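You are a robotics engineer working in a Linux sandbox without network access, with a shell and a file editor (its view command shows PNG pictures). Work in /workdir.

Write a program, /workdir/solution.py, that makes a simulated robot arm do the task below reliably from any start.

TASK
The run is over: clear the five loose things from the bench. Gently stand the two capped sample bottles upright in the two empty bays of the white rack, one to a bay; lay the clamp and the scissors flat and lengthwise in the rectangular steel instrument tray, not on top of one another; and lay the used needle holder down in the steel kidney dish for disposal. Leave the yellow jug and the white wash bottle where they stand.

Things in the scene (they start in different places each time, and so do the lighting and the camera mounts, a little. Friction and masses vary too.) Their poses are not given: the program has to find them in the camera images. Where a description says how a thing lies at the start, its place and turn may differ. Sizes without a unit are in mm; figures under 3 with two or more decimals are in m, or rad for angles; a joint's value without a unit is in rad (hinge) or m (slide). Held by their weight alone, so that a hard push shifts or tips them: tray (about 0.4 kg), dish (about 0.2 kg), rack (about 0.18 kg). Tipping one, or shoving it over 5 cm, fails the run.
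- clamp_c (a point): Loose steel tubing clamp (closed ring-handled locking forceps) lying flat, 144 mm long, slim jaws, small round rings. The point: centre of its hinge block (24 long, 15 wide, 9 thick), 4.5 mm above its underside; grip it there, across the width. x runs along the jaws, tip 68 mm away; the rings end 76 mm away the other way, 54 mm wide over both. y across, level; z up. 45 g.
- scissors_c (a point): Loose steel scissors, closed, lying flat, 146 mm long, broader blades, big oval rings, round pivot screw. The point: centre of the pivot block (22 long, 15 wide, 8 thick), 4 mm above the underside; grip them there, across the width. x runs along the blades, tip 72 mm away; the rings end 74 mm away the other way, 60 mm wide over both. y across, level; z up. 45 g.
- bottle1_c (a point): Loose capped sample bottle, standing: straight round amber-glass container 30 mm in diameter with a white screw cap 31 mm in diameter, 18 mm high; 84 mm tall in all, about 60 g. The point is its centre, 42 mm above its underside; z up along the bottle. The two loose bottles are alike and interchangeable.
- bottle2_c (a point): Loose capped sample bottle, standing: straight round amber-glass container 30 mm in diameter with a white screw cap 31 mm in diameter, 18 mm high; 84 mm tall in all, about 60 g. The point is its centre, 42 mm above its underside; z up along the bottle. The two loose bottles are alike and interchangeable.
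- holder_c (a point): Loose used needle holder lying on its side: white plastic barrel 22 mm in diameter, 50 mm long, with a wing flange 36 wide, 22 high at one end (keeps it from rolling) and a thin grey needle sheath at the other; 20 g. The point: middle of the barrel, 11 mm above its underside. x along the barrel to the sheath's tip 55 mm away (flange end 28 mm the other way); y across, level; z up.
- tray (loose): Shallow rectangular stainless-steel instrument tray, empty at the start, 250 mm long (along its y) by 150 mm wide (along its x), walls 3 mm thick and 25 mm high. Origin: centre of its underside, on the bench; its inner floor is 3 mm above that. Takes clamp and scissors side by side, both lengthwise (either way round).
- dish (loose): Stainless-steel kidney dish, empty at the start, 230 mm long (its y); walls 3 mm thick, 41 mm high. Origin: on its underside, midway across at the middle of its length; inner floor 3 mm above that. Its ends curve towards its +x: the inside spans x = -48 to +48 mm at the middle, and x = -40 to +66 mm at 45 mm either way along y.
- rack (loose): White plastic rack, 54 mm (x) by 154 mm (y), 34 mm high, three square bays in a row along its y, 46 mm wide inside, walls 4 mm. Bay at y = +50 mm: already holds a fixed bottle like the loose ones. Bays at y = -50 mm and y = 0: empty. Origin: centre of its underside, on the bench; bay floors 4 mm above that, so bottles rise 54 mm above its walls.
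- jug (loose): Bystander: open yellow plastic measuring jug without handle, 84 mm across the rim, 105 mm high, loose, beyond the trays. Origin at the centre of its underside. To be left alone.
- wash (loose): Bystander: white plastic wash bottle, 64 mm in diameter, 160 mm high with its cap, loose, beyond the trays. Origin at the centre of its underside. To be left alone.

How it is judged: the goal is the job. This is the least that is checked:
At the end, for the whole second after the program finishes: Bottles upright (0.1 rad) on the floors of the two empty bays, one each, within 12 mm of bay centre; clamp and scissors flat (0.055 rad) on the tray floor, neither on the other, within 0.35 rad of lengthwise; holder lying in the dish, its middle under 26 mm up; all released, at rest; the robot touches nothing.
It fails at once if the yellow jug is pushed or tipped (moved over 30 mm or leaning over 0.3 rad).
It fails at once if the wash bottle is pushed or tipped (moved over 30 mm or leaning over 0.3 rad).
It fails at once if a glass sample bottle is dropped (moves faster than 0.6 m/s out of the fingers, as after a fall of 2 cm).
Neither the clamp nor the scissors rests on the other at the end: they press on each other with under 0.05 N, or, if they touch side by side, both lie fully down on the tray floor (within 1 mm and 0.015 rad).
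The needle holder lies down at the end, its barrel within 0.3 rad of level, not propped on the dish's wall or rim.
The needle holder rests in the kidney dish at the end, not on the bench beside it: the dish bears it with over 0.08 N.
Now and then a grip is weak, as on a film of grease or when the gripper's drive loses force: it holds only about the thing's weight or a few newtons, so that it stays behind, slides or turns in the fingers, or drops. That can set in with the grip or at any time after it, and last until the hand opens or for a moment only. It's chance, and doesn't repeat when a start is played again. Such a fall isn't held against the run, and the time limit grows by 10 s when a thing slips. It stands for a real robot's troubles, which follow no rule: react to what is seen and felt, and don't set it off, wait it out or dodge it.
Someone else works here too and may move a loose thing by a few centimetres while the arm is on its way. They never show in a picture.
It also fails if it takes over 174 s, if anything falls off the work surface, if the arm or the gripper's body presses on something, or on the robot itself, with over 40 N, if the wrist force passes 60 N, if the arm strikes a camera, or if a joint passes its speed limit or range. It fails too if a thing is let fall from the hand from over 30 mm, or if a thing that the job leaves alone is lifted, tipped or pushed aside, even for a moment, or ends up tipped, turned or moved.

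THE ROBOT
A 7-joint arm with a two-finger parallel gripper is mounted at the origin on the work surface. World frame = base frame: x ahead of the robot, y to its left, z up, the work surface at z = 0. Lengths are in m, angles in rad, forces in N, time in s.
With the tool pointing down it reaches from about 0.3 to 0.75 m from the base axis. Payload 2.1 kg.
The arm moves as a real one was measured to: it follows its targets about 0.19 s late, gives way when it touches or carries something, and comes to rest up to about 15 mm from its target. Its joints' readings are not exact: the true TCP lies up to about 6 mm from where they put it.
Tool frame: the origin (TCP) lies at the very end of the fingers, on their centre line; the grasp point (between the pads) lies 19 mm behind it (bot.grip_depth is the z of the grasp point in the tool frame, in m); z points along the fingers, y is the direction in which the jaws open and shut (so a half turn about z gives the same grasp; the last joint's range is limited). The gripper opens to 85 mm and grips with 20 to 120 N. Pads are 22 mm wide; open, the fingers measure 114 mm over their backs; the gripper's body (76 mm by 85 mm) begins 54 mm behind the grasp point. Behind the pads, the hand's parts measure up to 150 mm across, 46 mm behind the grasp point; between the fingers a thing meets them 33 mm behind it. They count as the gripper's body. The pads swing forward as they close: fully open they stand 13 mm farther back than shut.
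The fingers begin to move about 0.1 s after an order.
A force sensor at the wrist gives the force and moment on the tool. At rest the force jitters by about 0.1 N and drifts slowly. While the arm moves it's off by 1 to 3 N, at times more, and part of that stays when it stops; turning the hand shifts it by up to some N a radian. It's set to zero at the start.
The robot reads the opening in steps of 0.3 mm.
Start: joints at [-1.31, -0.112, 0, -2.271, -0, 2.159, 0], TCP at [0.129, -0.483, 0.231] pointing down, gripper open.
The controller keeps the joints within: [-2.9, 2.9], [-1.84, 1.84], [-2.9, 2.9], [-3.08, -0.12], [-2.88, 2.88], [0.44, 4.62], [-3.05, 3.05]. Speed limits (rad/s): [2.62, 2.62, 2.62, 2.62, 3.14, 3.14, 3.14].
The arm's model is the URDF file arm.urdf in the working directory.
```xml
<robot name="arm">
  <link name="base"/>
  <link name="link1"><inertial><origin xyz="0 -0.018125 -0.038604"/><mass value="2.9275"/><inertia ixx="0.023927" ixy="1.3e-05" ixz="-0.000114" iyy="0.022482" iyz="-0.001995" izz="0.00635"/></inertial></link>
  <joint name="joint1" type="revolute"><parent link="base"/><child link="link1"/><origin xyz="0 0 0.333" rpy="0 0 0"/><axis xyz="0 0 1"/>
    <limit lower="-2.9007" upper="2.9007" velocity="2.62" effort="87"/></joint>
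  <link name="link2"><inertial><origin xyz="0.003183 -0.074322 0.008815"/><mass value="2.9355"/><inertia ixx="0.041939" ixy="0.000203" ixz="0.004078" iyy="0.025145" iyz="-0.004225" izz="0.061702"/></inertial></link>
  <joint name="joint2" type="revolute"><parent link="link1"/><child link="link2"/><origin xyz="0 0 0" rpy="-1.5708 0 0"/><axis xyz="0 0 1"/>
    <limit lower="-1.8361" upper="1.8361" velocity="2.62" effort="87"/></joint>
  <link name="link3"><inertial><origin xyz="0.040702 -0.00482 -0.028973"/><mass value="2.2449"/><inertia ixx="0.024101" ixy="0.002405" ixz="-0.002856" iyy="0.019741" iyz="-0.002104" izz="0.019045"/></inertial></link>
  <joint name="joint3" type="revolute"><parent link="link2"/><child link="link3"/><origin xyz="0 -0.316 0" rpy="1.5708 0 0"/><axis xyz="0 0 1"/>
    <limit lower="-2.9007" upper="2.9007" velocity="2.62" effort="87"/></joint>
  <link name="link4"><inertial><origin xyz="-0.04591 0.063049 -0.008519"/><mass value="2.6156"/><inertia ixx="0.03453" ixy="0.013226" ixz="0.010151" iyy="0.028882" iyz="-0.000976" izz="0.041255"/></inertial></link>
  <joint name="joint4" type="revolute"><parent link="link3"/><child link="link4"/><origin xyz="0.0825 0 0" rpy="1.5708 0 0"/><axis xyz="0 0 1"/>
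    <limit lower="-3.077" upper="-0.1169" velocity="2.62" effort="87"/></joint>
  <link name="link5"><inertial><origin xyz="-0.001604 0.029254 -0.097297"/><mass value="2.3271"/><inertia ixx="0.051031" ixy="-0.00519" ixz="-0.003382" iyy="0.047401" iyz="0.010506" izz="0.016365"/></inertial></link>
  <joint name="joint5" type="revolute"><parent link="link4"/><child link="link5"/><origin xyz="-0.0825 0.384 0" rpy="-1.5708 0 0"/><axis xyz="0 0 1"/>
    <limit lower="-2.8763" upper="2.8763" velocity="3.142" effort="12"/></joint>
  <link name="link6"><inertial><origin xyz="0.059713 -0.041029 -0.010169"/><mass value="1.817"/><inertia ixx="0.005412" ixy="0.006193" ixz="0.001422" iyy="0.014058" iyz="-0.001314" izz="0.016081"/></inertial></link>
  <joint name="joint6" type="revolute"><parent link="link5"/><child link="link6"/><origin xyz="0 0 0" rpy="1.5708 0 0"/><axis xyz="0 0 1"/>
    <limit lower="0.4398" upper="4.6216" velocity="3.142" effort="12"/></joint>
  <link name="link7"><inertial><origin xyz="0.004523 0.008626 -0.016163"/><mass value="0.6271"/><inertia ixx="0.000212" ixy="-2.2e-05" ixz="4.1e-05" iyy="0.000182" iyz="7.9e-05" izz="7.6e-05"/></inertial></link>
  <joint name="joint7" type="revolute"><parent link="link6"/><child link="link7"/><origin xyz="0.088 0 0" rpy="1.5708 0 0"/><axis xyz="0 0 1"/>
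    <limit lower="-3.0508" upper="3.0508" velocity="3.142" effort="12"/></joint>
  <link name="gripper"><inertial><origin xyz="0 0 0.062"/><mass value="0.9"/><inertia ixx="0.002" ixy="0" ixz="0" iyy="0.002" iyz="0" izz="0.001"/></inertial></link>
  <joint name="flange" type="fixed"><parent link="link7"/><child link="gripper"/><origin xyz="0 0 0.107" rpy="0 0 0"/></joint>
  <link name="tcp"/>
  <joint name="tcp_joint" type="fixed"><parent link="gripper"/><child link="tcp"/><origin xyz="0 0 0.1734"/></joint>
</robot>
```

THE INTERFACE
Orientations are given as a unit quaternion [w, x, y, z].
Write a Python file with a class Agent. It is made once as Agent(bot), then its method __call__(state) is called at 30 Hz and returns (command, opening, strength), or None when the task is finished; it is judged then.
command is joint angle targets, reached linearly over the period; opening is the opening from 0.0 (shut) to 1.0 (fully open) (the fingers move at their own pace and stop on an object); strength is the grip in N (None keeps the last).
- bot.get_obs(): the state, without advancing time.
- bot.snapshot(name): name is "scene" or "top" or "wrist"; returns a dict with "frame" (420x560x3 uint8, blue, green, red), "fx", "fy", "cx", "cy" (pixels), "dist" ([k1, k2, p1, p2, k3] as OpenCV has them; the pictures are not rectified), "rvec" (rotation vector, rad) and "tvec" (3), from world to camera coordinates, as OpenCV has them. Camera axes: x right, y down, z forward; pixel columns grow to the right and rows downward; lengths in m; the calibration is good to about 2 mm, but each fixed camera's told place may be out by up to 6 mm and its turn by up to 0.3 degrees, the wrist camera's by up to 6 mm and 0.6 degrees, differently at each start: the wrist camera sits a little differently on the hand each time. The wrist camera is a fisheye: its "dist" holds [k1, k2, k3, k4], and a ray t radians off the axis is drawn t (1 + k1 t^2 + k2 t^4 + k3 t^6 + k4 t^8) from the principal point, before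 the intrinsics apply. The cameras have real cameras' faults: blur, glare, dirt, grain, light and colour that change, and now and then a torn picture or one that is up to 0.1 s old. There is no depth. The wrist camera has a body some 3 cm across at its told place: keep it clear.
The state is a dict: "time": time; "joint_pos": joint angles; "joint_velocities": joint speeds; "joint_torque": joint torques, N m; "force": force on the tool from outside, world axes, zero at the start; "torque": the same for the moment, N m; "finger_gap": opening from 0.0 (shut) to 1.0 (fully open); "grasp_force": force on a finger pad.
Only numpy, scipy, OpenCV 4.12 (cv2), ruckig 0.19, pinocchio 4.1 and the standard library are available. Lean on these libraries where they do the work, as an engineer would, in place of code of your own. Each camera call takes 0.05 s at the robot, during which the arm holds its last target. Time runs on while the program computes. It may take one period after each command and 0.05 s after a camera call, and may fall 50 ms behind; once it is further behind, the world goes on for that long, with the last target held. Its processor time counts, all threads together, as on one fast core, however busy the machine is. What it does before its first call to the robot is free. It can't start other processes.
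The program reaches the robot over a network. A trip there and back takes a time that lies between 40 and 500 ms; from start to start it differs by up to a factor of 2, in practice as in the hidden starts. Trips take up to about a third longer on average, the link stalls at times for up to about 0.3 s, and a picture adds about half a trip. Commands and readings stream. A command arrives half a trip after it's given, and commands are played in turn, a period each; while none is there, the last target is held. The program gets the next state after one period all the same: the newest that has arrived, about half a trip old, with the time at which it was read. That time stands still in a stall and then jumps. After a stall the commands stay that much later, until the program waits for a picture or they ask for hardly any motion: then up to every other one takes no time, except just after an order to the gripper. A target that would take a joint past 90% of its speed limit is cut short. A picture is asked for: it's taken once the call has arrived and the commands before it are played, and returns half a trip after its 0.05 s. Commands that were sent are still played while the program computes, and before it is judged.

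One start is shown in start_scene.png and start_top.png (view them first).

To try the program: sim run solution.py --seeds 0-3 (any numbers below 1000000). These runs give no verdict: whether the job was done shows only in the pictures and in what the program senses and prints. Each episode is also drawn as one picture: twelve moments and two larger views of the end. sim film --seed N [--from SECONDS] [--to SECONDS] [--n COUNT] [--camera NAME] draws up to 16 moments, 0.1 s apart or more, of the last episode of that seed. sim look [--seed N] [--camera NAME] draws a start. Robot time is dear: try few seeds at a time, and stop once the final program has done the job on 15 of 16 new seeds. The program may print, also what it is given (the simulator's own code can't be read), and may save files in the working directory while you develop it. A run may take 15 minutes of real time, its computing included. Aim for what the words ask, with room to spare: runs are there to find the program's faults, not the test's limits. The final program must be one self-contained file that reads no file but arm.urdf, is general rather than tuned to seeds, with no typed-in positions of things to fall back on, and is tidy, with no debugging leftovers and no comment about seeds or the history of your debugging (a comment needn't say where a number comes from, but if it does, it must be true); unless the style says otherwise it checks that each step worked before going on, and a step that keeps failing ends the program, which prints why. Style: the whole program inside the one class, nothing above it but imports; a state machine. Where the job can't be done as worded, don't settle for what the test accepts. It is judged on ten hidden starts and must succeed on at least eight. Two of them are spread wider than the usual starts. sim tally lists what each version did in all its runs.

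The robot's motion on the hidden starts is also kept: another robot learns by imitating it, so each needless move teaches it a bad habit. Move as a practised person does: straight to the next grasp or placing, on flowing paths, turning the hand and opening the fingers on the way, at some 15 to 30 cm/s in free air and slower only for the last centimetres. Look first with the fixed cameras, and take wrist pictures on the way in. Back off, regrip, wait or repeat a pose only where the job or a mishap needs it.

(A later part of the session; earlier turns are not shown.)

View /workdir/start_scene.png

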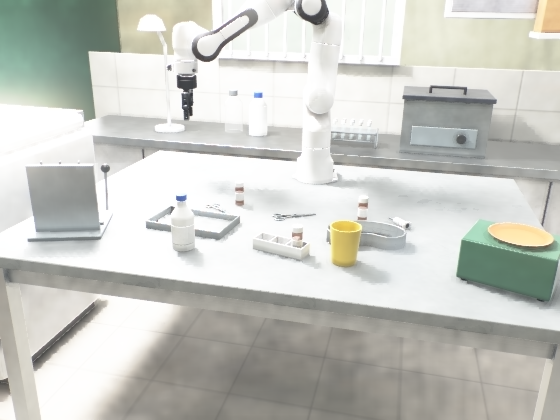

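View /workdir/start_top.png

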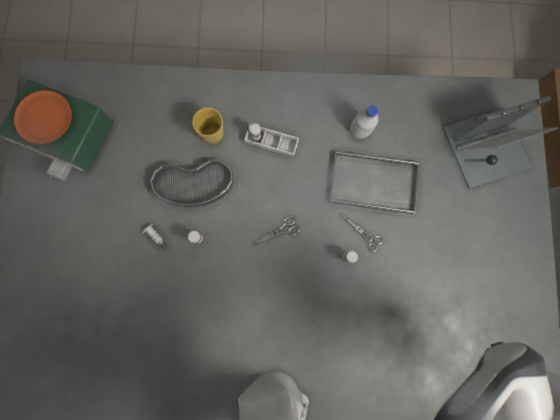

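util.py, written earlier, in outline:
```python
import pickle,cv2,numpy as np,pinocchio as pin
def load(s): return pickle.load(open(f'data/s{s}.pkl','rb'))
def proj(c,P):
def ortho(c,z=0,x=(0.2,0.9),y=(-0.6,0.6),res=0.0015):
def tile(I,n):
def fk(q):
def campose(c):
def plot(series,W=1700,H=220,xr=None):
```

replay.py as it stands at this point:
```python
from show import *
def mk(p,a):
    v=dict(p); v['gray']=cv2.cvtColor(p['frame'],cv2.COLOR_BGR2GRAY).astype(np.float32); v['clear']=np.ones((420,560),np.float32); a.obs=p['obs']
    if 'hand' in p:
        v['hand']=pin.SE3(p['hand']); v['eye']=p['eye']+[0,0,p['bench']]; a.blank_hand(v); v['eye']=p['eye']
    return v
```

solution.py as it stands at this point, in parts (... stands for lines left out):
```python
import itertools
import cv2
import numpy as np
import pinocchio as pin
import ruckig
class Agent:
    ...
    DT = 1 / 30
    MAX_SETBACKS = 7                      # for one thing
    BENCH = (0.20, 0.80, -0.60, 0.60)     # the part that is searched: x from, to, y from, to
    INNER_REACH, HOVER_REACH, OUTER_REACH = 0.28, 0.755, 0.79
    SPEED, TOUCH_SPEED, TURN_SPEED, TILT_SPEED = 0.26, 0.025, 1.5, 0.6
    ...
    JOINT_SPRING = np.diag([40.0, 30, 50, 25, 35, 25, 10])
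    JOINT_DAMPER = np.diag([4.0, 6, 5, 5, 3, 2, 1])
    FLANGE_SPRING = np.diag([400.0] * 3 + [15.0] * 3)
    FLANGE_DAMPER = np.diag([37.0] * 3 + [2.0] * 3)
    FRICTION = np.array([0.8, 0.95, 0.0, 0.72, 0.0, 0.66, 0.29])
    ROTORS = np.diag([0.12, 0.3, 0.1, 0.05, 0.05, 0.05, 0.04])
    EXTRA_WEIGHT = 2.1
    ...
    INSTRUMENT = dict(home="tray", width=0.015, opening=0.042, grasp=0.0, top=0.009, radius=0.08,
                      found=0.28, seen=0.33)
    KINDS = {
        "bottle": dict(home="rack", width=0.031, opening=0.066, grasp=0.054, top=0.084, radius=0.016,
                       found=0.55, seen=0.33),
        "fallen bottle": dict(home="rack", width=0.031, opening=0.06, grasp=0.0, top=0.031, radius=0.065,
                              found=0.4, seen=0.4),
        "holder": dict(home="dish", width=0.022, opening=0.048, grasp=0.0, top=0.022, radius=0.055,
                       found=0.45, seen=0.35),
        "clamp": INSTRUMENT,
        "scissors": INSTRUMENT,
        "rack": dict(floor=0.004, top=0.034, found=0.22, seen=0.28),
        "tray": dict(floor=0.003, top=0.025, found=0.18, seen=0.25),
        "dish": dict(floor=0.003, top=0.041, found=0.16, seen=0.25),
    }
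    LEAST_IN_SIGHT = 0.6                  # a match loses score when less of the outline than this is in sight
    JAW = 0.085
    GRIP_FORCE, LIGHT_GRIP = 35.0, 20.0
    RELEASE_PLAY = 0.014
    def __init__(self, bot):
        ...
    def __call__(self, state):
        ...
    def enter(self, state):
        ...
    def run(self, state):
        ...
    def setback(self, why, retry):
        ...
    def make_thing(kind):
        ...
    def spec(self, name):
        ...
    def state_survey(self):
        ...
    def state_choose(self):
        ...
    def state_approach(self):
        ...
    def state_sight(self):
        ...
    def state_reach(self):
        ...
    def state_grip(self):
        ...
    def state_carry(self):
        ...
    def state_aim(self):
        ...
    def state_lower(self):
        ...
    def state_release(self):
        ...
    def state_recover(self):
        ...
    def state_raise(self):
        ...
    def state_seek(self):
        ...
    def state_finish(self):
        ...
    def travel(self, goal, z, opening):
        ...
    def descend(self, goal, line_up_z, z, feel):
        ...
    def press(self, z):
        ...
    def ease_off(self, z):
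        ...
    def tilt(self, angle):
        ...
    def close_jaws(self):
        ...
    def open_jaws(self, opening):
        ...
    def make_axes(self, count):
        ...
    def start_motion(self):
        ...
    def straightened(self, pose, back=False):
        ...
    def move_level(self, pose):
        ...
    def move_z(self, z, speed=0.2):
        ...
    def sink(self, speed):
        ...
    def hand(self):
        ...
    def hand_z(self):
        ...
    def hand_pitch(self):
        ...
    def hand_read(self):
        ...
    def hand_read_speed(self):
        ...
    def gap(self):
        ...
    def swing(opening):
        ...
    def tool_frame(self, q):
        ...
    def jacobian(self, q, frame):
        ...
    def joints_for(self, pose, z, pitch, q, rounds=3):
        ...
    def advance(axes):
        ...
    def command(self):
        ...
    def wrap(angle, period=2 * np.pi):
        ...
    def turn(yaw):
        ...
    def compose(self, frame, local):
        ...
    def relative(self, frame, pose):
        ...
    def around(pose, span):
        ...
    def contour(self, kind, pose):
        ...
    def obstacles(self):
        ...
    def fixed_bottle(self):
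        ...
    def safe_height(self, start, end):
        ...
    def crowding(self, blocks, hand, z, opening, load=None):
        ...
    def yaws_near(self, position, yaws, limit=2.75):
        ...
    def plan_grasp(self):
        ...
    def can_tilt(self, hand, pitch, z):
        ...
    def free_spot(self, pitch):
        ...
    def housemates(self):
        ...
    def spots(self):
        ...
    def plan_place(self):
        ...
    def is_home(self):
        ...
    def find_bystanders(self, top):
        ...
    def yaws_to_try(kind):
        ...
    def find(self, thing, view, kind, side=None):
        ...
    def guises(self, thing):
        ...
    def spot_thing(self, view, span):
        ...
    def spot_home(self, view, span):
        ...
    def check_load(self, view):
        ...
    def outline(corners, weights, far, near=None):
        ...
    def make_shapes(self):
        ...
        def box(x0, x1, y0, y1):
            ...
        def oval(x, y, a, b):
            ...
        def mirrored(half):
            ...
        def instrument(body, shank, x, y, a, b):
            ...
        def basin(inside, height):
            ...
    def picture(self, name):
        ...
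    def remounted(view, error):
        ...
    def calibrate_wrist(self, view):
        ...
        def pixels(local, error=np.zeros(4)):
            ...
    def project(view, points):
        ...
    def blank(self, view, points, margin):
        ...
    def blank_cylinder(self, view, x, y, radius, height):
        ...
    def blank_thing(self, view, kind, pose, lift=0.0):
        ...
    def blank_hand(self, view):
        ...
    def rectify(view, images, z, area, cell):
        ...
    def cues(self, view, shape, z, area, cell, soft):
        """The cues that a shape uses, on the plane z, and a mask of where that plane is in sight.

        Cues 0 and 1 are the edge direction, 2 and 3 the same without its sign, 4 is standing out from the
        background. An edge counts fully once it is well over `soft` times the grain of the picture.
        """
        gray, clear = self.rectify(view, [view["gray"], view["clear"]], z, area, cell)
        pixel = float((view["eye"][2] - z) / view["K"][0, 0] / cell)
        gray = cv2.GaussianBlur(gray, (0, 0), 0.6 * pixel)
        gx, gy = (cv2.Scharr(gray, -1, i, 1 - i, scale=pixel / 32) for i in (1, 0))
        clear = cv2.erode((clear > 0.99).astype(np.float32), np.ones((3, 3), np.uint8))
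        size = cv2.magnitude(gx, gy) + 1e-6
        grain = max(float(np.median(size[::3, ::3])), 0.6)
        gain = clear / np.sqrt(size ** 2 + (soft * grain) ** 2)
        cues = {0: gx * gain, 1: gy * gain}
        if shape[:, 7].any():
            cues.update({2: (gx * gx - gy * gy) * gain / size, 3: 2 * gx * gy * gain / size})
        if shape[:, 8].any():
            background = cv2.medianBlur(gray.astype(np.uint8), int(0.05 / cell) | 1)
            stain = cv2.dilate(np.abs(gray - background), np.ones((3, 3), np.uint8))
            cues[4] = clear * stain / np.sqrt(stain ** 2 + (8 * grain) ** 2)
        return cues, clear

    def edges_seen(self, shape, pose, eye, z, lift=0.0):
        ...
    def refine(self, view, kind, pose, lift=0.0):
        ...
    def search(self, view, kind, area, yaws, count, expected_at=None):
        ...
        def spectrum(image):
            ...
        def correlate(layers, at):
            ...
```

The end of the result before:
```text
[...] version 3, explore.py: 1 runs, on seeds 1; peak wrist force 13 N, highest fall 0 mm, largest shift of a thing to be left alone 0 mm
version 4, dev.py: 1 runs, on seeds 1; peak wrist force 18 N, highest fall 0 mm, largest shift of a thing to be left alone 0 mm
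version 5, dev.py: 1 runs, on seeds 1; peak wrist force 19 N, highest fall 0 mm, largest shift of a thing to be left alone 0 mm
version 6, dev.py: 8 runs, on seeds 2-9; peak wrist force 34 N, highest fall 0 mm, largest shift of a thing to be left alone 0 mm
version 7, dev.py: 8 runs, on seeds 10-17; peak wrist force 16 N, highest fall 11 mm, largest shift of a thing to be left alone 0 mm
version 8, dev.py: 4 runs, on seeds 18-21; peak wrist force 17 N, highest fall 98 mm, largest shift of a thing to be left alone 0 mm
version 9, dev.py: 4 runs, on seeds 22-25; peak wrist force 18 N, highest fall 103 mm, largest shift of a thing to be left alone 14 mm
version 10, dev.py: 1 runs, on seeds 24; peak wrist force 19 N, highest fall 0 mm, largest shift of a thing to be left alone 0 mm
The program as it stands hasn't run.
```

```bash
cd /workdir && export OMP_NUM_THREADS=1 OPENBLAS_NUM_THREADS=1 && python - <<'E'
from util import *
for s in range(10,26):
    r=run(s)
    print(s,' '.join(f"{p['state'][:2]}:{(cv2.cvtColor(p['frame'],6)[100:300,180:340]>250).mean():.2f}" for p in r['P'] if p['name']=='wrist'))
r=run(24)
I=[cv2.putText(p['frame'].copy(),f"{i} {p['name']} {p['state']} {p['kind']} {p['t']:.1f}",(5,20),0,.6,(0,0,255),2) for i,p in enumerate(r['P'])]
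cv2.imwrite('m.png',tile(I[:12],3))
E
```

View /workdir/m.png

```text
10 su:0.00 si:0.03 si:0.03 ai:0.07 re:0.15 si:0.03 si:0.03 ai:0.11 re:0.11 si:0.00 ai:0.00 re:0.00 si:0.03 ai:0.04 re:0.04 si:0.00 ai:0.02 re:0.04 en:0.01
11 su:0.00 si:0.01 ai:0.00 re:0.00 si:0.03 ai:0.00 re:0.00 si:0.00 ai:0.02 re:0.02 si:0.01 ai:0.14 re:0.08 si:0.03 ai:0.01 re:0.11 en:0.06
12 su:0.00 si:0.03 ai:0.03 re:0.01 si:0.01 ai:0.04 re:0.04 si:0.02 ai:0.02 re:0.03 si:0.00 ai:0.12 re:0.10 si:0.01 ai:0.07 re:0.09 en:0.12
13 su:0.00 si:0.00 ai:0.05 re:0.03 si:0.03 ai:0.15 re:0.01 si:0.02 ai:0.08 re:0.09 si:0.01 ai:0.11 re:0.10 si:0.04 ai:0.10 re:0.10 en:0.12
14 su:0.00 si:0.02 ai:0.07 re:0.05 si:0.01 ai:0.01 re:0.14 si:0.01 ai:0.03 re:0.06 si:0.00 ai:0.13 re:0.02 si:0.02 ai:0.03 re:0.03 en:0.03
15 su:0.00 si:0.05 ai:0.08 re:0.00 si:0.03 ai:0.10 re:0.05 si:0.03 ai:0.08 re:0.03 si:0.02 ai:0.14 re:0.10 si:0.03 ai:0.17 re:0.08 en:0.17
16 su:0.00 si:0.05 ai:0.10 re:0.02 si:0.07 si:0.03 ai:0.08 re:0.03 si:0.03 ai:0.02 re:0.02 si:0.01 ai:0.18 re:0.18 si:0.01 si:0.01 ai:0.15 re:0.15 en:0.18
17 su:0.00 si:0.00 ai:0.00 re:0.00 si:0.00 ai:0.00 re:0.00 si:0.00 ai:0.00 re:0.01 si:0.01 ai:0.03 re:0.08 si:0.02 ai:0.09 re:0.05 en:0.09
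18 su:0.00 si:0.00 si:0.01 si:0.00 ai:0.01 re:0.05 si:0.00 ai:0.01 re:0.00 si:0.00 si:0.00 si:0.00 ai:0.00 re:0.00 si:0.00 ai:0.00 re:0.00 si:0.00 ai:0.01 re:0.00 en:0.01
19 su:0.00 si:0.06 si:0.00 si:0.00 si:0.02 si:0.01 ai:0.02 re:0.01 si:0.00 ai:0.01 re:0.00 si:0.00 ai:0.00 re:0.00 si:0.00 si:0.00 si:0.00 ai:0.11 re:0.09 si:0.01 ai:0.01 re:0.00 en:0.01
20 su:0.00 si:0.03 si:0.01 si:0.01 si:0.03 si:0.04 si:0.01 ai:0.05 re:0.03 si:0.03 ai:0.03 re:0.04 si:0.00 ai:0.01 re:0.00 si:0.02 ai:0.05 re:0.02 si:0.00 ai:0.16 re:0.08 en:0.15
21 su:0.00 si:0.00 si:0.00 si:0.00 si:0.00 si:0.00 ai:0.02 re:0.02 si:0.00 ai:0.03 re:0.12 si:0.00 ai:0.01 re:0.01 si:0.00 ai:0.01 re:0.00 si:0.00 ai:0.02 re:0.10 si:0.08 si:0.07 se:0.00 se:0.00 se:0.01 se:0.00 si:0.02 si:0.01 se:0.00 se:0.00 se:0.00 se:0.00 si:0.06 si:0.06 en:0.06
22 su:0.00 si:0.00 ai:0.03 re:0.03 si:0.04 ai:0.04 re:0.03 si:0.01 si:0.01 ai:0.00 re:0.00 si:0.02 si:0.01 si:0.00 ai:0.01 re:0.00 si:0.01 si:0.00 ai:0.01 re:0.01 en:0.01
23 su:0.01 si:0.01 ai:0.14 re:0.14 si:0.03 ai:0.16 re:0.17 si:0.56 ai:0.16 re:0.19 si:0.12 ai:0.27 si:0.29 si:0.23 si:0.11 si:0.19 ai:0.04 ai:0.04 se:0.14 se:0.29 se:0.16 ai:0.15 re:0.15 si:0.21 si:0.16 si:0.16 en:0.16
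24 su:0.01 si:0.74 si:0.51 se:0.08 si:0.32 si:0.14 si:0.04 si:0.04 se:0.81 se:0.12 se:0.35 se:0.35 si:0.19 si:0.57 se:0.12 se:0.10 se:0.17 se:0.59 si:0.47 si:0.29 se:0.38 se:0.14 se:0.21 se:0.12 si:0.08 si:0.38 si:0.45 si:0.49 se:0.07 se:0.70 si:0.10 si:0.11 en:0.13
25 su:0.00 si:0.03 ai:0.02 re:0.01 si:0.03 ai:0.04 re:0.01 si:0.01 ai:0.04 re:0.02 si:0.00 si:0.00 ai:0.03 re:0.04 si:0.02 ai:0.09 re:0.08 en:0.11
```

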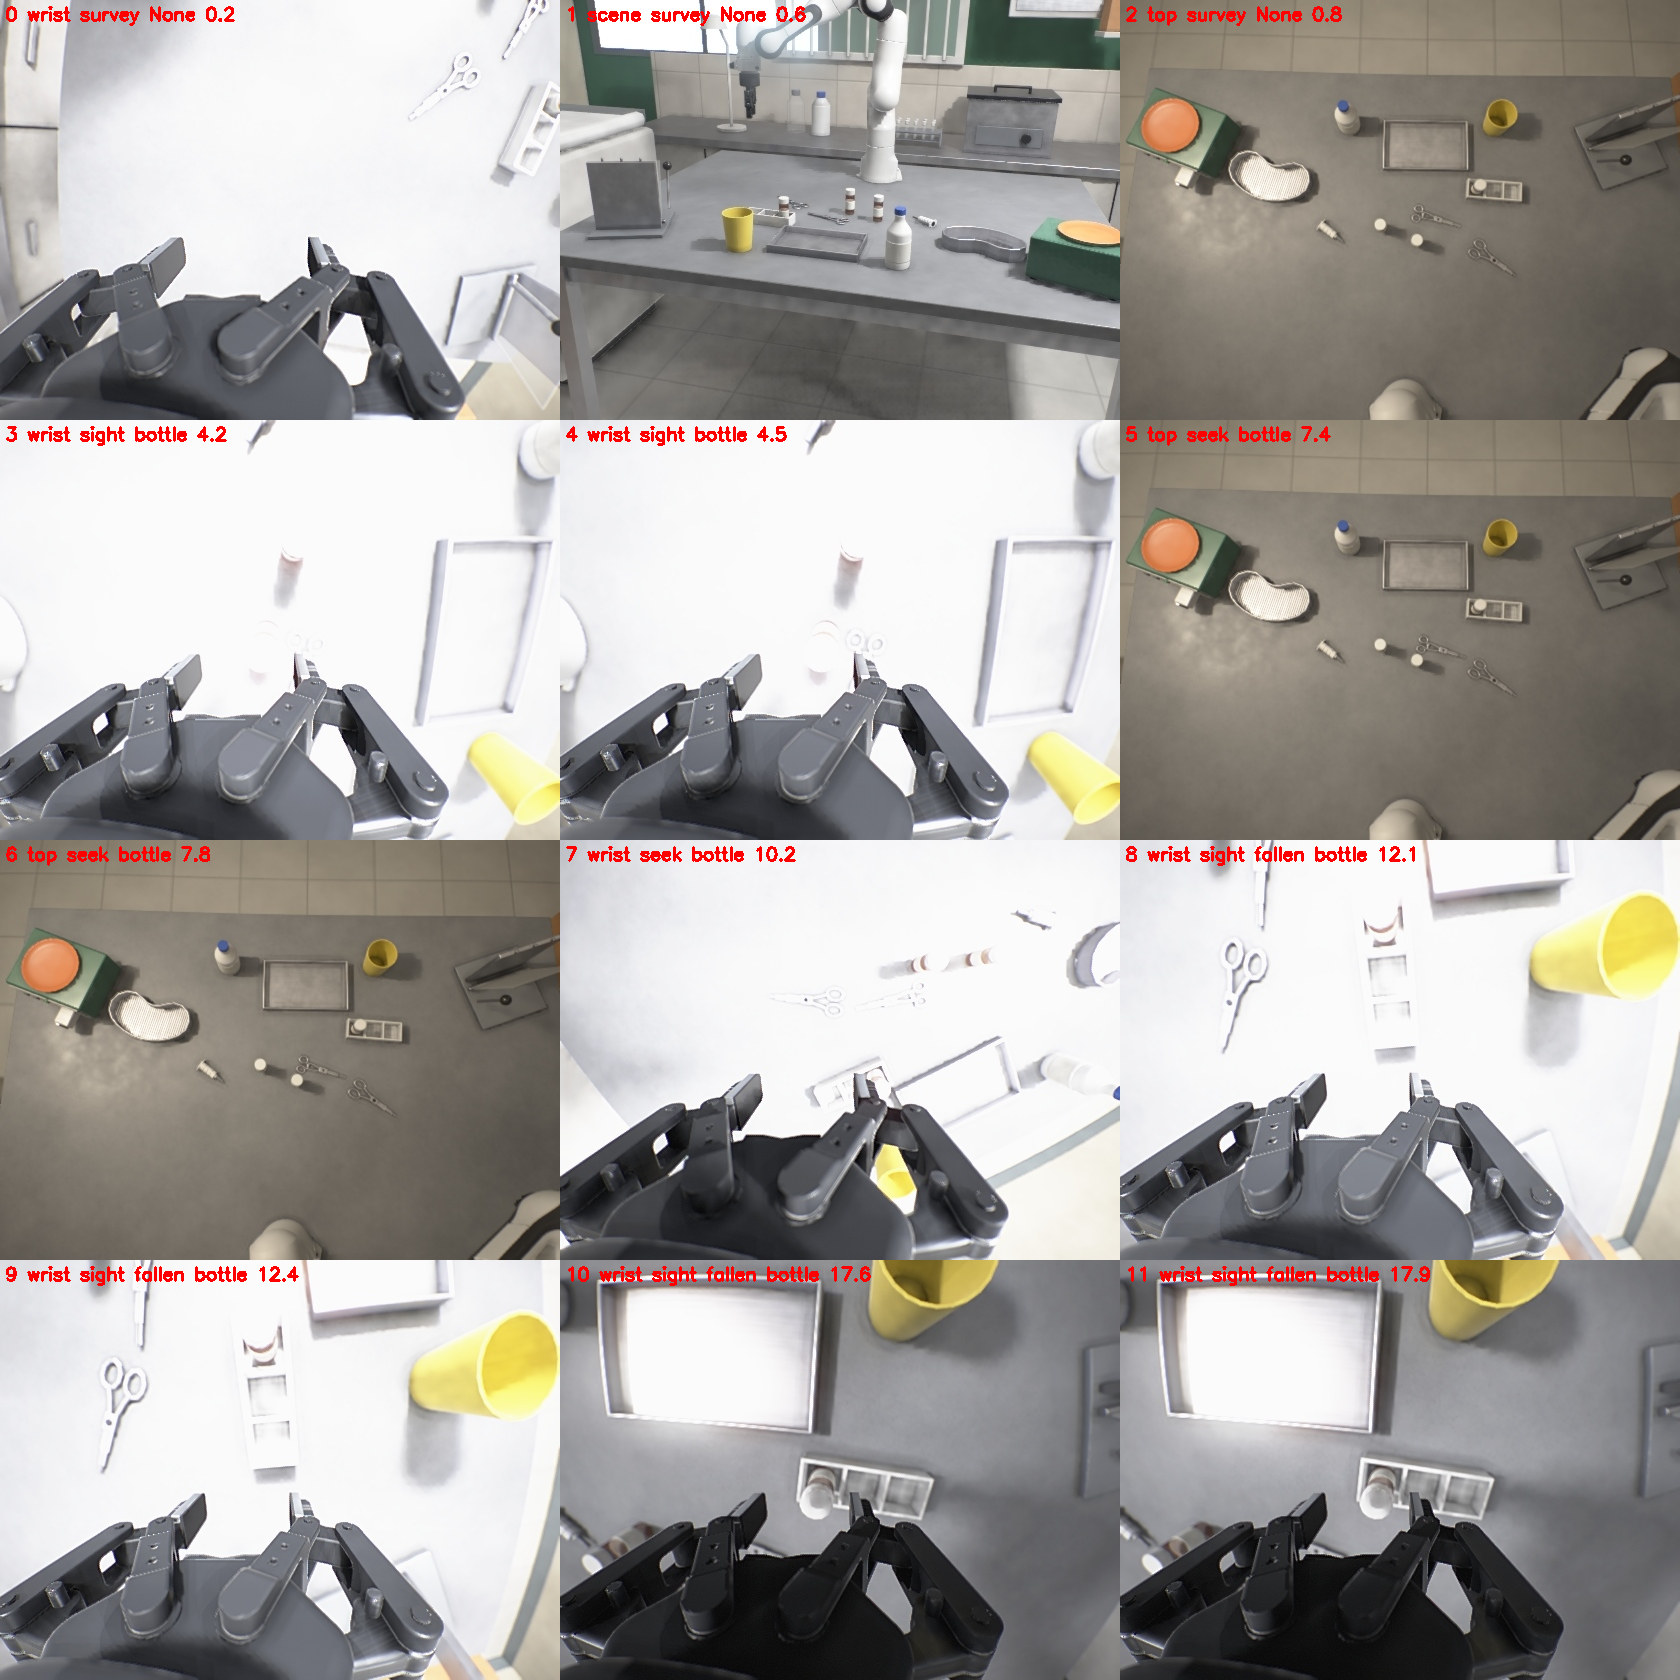

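```bash
cd /workdir && export OMP_NUM_THREADS=1 OPENBLAS_NUM_THREADS=1 && python - <<'E'
from util import *
r=run(24)
I=[]
idx=[i for i,p in enumerate(r['P']) if p['name']=='wrist' and p['state']=='sight']
print([(i,r['P'][i]['kind']) for i in idx])
for i in [3,4]+idx[6:10]:
    f=r['P'][i]['frame'][100:300,180:380]
    g=cv2.cvtColor(f,6).astype(np.float32)
    print(i,np.percentile(g,[20,30,50,70,90,99]))
    h=np.clip(255-70*np.log((258-g)/3),0,255).astype(np.uint8)
    I+=[cv2.resize(x,None,fx=2,fy=2) for x in (f,cv2.cvtColor(h,8))]
cv2.imwrite('m.png',tile(I,4))
E
```

View /workdir/m.png

```text
[(3, 'bottle'), (4, 'bottle'), (8, 'fallen bottle'), (9, 'fallen bottle'), (10, 'fallen bottle'), (11, 'fallen bottle'), (18, 'fallen bottle'), (19, 'fallen bottle'), (26, 'bottle'), (27, 'bottle'), (34, 'fallen bottle'), (35, 'fallen bottle'), (36, 'fallen bottle'), (37, 'fallen bottle'), (42, 'bottle'), (43, 'bottle')]
3 [249. 251. 251. 251. 251. 252.]
4 [246. 250. 251. 251. 251. 252.]
18 [218. 243. 248. 250. 251. 252.]
19 [240. 250. 251. 251. 251. 252.]
26 [228. 248. 250. 251. 251. 252.]
27 [212. 241. 248. 250. 251. 252.]
```

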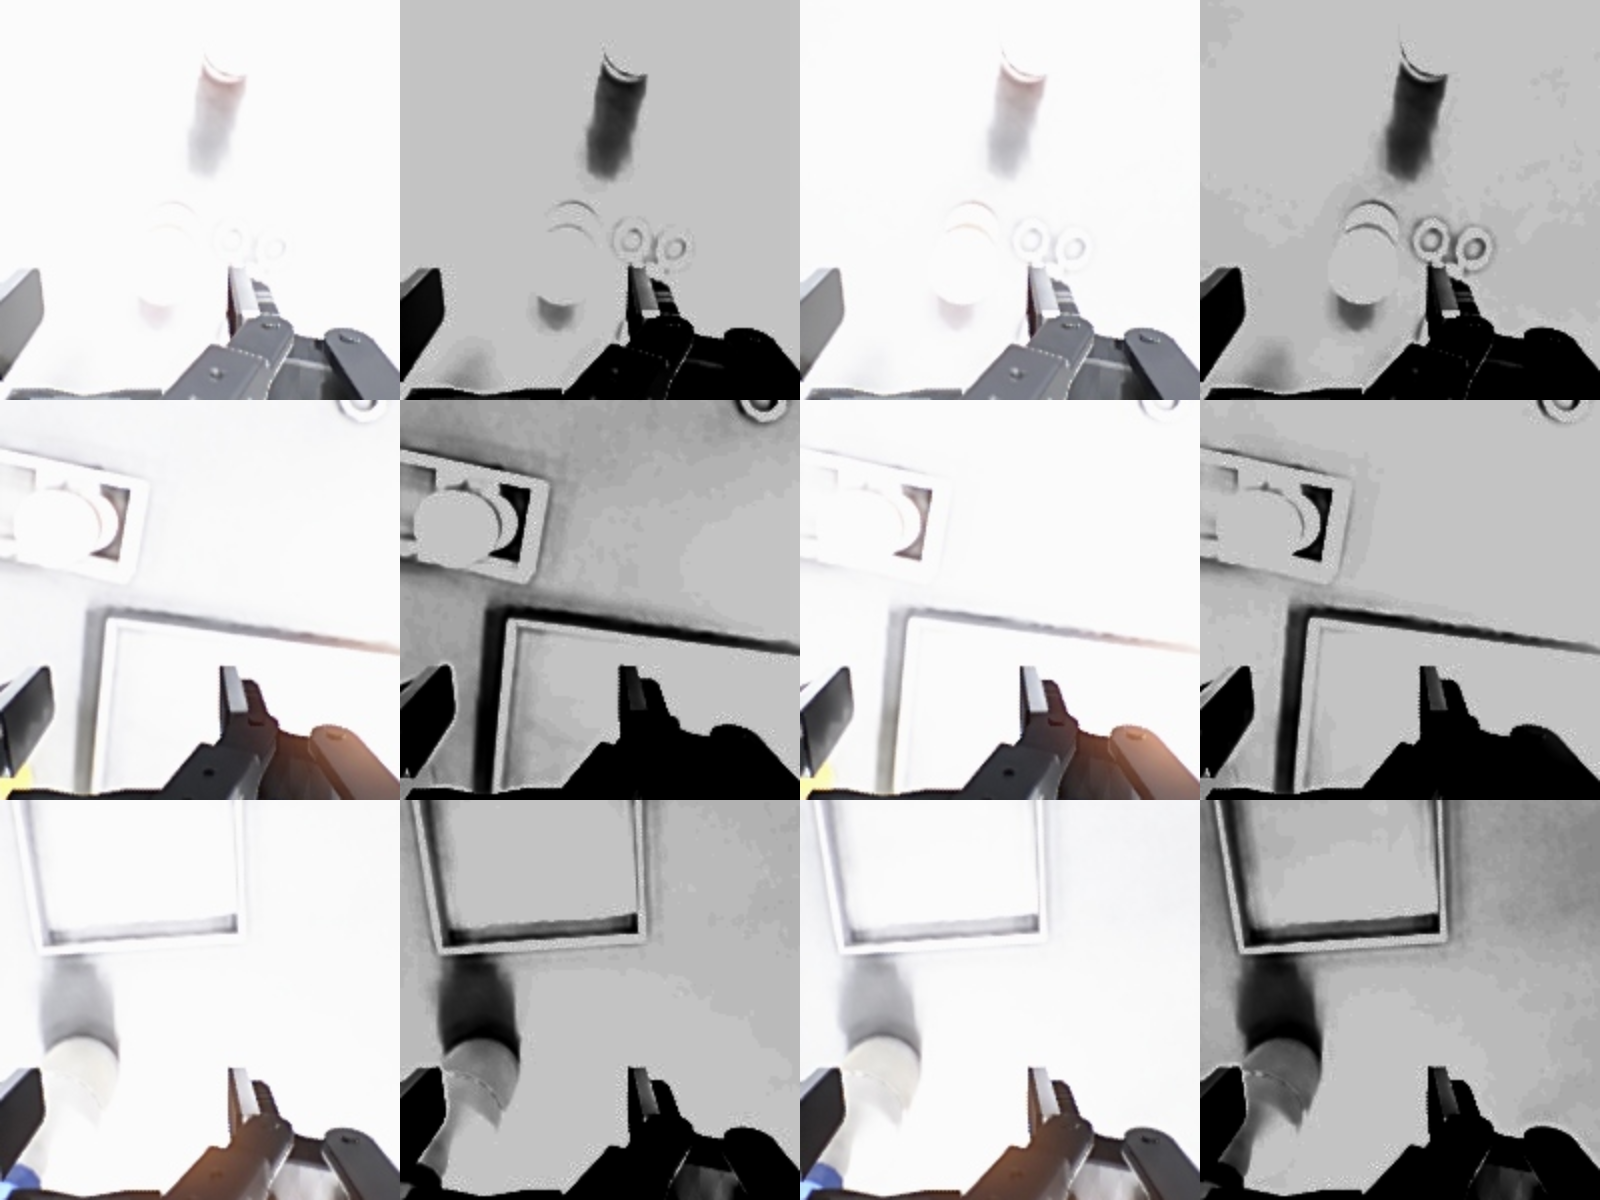

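```bash
cd /workdir && export OMP_NUM_THREADS=1 OPENBLAS_NUM_THREADS=1 && nproc && cat > t10.py <<'E'
from replay import *
import solution, multiprocessing as mp
src=open('solution.py').read()
def variant(floor):
    ns={}; exec(src.replace("::3, ::3])), 0.6)",f"::3, ::3])), {floor})").replace("cv2.medianBlur(gray.astype(np.uint8), int(0.05 / cell) | 1)","cv2.medianBlur((gray*.7).astype(np.uint8), int(0.05 / cell) | 1)/np.float32(.7)"),ns); return ns['Agent'](None)
V=[(0,6,.6),(0,6,.15),(30,6,.6),(60,6,.6),(60,4,.6),(60,10,.4),(90,6,.6)]
AG=[variant(v[2]) for v in V]
def job(s):
    r=run(s); out=[]
    for i,p in enumerate(r['P']):
        if p['name']!='wrist' or p['state'] not in('sight','aim') or p['kind']=='fallen bottle' and s!=24: continue
        jobs=[]
        if s==24:
            if i in(3,4): jobs=[('bottle',p['prior'])]
            if i in(8,9,18,19): jobs=[('rack',p['homes']['rack'])]
            if i in(3,4,26,27): jobs+=[('tray',p['homes']['tray'])]
            if i in (8,9): jobs+=[('scissors',r['things'][3]['pose'])]
        else:
            k=p['kind'] if p['state']=='sight' else A.KINDS[p['kind']]['home']
            f=[x for x in p['fits'] if x[0]==k]
            if not f: continue
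            b=max(f,key=lambda x:x[2])
            if b[2]<.3: continue
            jobs=[(k,b[1])]
        for k,q in jobs:
            row=[]
            for (a,w,_),ag in zip(V,AG):
                v=mk(p,ag)
                if p['state']=='aim': v['clear']=p['clear'].astype(np.float32)
                g=v['gray']; v['gray']=(g+a*np.exp(np.minimum(g-252,0)/w)).astype(np.float32)
                m=ag.search(v,k,ag.around(q,.06),ag.yaws_to_try(k) if k not in ag.homes else q[2]+np.arange(-6,7)*.07,4)
                t=[x for x in m if np.linalg.norm((x[0]-q)[:2])<.02]; o=[x[1] for x in m if np.linalg.norm((x[0]-q)[:2])>=.02 and not (k=='bottle' and x[1]>.55)]
                row.append((t[0][1] if t else 0,max(o,default=0),1e3*np.linalg.norm((t[0][0]-q)[:2]) if t else 99))
            out.append((s,i,k,row))
    return out
if __name__=='__main__':
    R=sum(mp.Pool(8).map(job,range(10,26)),[])
    np.set_printoptions(precision=2)
    for s,i,k,row in R:
        if s==24 or s==23: print(s,i,k,' | '.join('%.2f %.2f %.0f'%x for x in row))
    for k in('bottle','holder','clamp','scissors','rack','tray','dish'):
        X=np.array([row for s,i,kk,row in R if kk==k and s not in(23,24)])
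        print(k,len(X),'\n true min',X[:,:,0].min(0),'med',np.median(X[:,:,0],0),'\n false max',X[:,:,1].max(0),'med',np.median(X[:,:,1],0),'\n shift max',X[:,:,2].max(0))
E
time python t10.py
```

```text
1
23 3 bottle 0.80 0.10 0 | 0.80 0.10 0 | 0.80 0.09 0 | 0.80 0.09 0 | 0.80 0.09 0 | 0.80 0.09 0 | 0.80 0.09 0
23 4 rack 0.32 0.22 1 | 0.32 0.22 1 | 0.35 0.23 0 | 0.36 0.24 0 | 0.35 0.24 0 | 0.36 0.25 0 | 0.37 0.25 0
23 6 bottle 0.75 0.14 0 | 0.75 0.11 0 | 0.79 0.13 0 | 0.80 0.12 0 | 0.81 0.13 0 | 0.78 0.11 0 | 0.80 0.12 0
23 7 rack 0.41 0.34 0 | 0.41 0.34 0 | 0.43 0.34 1 | 0.44 0.34 1 | 0.46 0.35 1 | 0.43 0.34 1 | 0.45 0.35 1
23 9 holder 0.38 0.29 0 | 0.53 0.29 1 | 0.50 0.34 1 | 0.55 0.27 1 | 0.56 0.37 1 | 0.58 0.27 1 | 0.58 0.27 1
23 10 dish 0.48 0.00 0 | 0.48 0.00 0 | 0.48 0.00 0 | 0.47 0.00 0 | 0.47 0.00 0 | 0.48 0.00 0 | 0.48 0.00 0
23 12 clamp 0.58 0.37 0 | 0.58 0.39 0 | 0.60 0.37 0 | 0.58 0.35 0 | 0.55 0.33 0 | 0.61 0.38 0 | 0.57 0.35 0
23 13 tray 0.81 0.51 0 | 0.81 0.00 0 | 0.80 0.00 0 | 0.80 0.00 0 | 0.80 0.00 0 | 0.79 0.00 0 | 0.80 0.00 0
23 14 clamp 0.53 0.43 0 | 0.53 0.43 0 | 0.54 0.42 0 | 0.54 0.41 0 | 0.54 0.41 0 | 0.54 0.41 0 | 0.54 0.40 0
23 15 clamp 0.45 0.40 3 | 0.45 0.40 3 | 0.46 0.41 0 | 0.46 0.41 0 | 0.45 0.41 0 | 0.46 0.40 0 | 0.45 0.41 0
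23 16 clamp 0.33 0.27 10 | 0.33 0.27 10 | 0.41 0.31 13 | 0.42 0.31 13 | 0.33 0.31 7 | 0.42 0.31 13 | 0.42 0.31 13
23 17 scissors 0.40 0.37 2 | 0.40 0.37 2 | 0.41 0.37 5 | 0.42 0.37 15 | 0.42 0.29 15 | 0.40 0.37 2 | 0.42 0.37 15
23 27 clamp 0.36 0.32 1 | 0.36 0.32 1 | 0.37 0.38 7 | 0.37 0.38 1 | 0.37 0.39 1 | 0.36 0.38 1 | 0.37 0.32 17
23 29 scissors 0.36 0.36 1 | 0.35 0.36 0 | 0.34 0.37 8 | 0.27 0.36 4 | 0.27 0.35 4 | 0.27 0.35 4 | 0.25 0.34 4
24 3 bottle 0.00 0.11 99 | 0.28 0.22 13 | 0.28 0.19 13 | 0.36 0.23 13 | 0.37 0.23 13 | 0.37 0.25 13 | 0.40 0.25 13
24 3 tray 0.37 0.29 10 | 0.43 0.36 10 | 0.38 0.32 10 | 0.36 0.30 10 | 0.35 0.30 10 | 0.38 0.31 10 | 0.35 0.29 10
24 4 bottle 0.28 0.16 12 | 0.47 0.23 13 | 0.41 0.17 13 | 0.41 0.23 13 | 0.39 0.17 12 | 0.43 0.24 13 | 0.41 0.18 13
24 4 tray 0.44 0.35 10 | 0.46 0.36 10 | 0.42 0.33 10 | 0.41 0.32 10 | 0.41 0.32 10 | 0.41 0.32 10 | 0.40 0.31 10
24 8 rack 0.19 0.13 16 | 0.31 0.22 15 | 0.29 0.22 16 | 0.28 0.25 16 | 0.27 0.26 16 | 0.29 0.26 16 | 0.28 0.27 16
24 8 scissors 0.64 0.26 15 | 0.65 0.26 14 | 0.65 0.34 15 | 0.64 0.29 15 | 0.64 0.29 15 | 0.65 0.34 15 | 0.64 0.29 15
24 9 rack 0.23 0.16 16 | 0.31 0.25 15 | 0.29 0.24 16 | 0.29 0.28 16 | 0.28 0.29 16 | 0.30 0.29 16 | 0.28 0.30 16
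24 9 scissors 0.68 0.35 15 | 0.69 0.34 15 | 0.69 0.32 15 | 0.68 0.31 15 | 0.68 0.31 15 | 0.68 0.32 15 | 0.68 0.31 15
24 18 rack 0.28 0.22 15 | 0.28 0.22 15 | 0.30 0.21 15 | 0.32 0.23 16 | 0.33 0.23 16 | 0.30 0.23 16 | 0.33 0.24 16
24 19 rack 0.21 0.21 15 | 0.25 0.22 15 | 0.23 0.20 15 | 0.24 0.21 15 | 0.23 0.21 16 | 0.24 0.20 15 | 0.24 0.21 15
24 26 tray 0.32 0.58 17 | 0.40 0.64 17 | 0.37 0.60 20 | 0.39 0.59 20 | 0.39 0.59 20 | 0.36 0.59 17 | 0.40 0.58 20
24 27 tray 0.38 0.63 20 | 0.39 0.63 20 | 0.00 0.62 99 | 0.00 0.60 99 | 0.00 0.62 99 | 0.00 0.60 99 | 0.00 0.60 99
bottle 35 
 true min [0.28 0.28 0.27 0.27 0.27 0.27 0.27] med [0.72 0.72 0.74 0.76 0.75 0.74 0.76] 
 false max [0.31 0.31 0.29 0.27 0.27 0.26 0.25] med [0.12 0.12 0.13 0.12 0.13 0.12 0.12] 
 shift max [9.39 9.39 9.23 9.23 9.23 9.23 9.23]
holder 19 
 true min [0.36 0.36 0.32 0.27 0.26 0.28 0.28] med [0.67 0.67 0.67 0.68 0.68 0.67 0.69] 
 false max [0.34 0.34 0.33 0.33 0.33 0.33 0.33] med [0.24 0.24 0.25 0.27 0.27 0.27 0.27] 
 shift max [19.02 19.02 19.02 11.89 11.89 11.89 11.89]
clamp 14 
 true min [0.43 0.43 0.43 0.43 0.43 0.43 0.43] med [0.69 0.69 0.69 0.7  0.7  0.69 0.7 ] 
 false max [0.47 0.47 0.47 0.48 0.48 0.48 0.48] med [0.29 0.29 0.29 0.29 0.29 0.3  0.29] 
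 shift max [1.26 1.26 1.26 1.26 1.26 1.26 1.26]
scissors 18 
 true min [0.44 0.44 0.47 0.48 0.48 0.47 0.48] med [0.69 0.69 0.71 0.71 0.71 0.71 0.72] 
 false max [0.4 0.4 0.4 0.4 0.4 0.4 0.4] med [0.28 0.28 0.29 0.29 0.29 0.28 0.28] 
 shift max [7.81 7.81 7.81 7.81 7.81 7.81 7.81]
rack 28 
 true min [0.38 0.38 0.42 0.44 0.43 0.45 0.46] med [0.49 0.49 0.53 0.56 0.56 0.56 0.59] 
 false max [0.56 0.56 0.59 0.61 0.61 0.62 0.63] med [0.37 0.37 0.41 0.45 0.45 0.43 0.46] 
 shift max [0.4  0.4  0.57 0.8  0.8  0.89 0.8 ]
tray 28 
 true min [0.51 0.51 0.5  0.49 0.5  0.49 0.49] med [0.62 0.62 0.63 0.62 0.62 0.62 0.62] 
 false max [0.45 0.45 0.44 0.43 0.43 0.44 0.43] med [0. 0. 0. 0. 0. 0. 0.] 
 shift max [0.57 0.57 0.57 0.57 0.57 0.57 0.57]
dish 14 
 true min [0.41 0.41 0.43 0.45 0.45 0.45 0.46] med [0.5  0.5  0.52 0.53 0.53 0.53 0.53] 
 false max [0.33 0.33 0.35 0.36 0.36 0.36 0.37] med [0. 0. 0. 0. 0. 0. 0.] 
 shift max [0.4  0.4  0.4  0.4  0.4  0.4  0.57]

real	0m44.371s
user	2m40.260s
sys	0m5.628s
```

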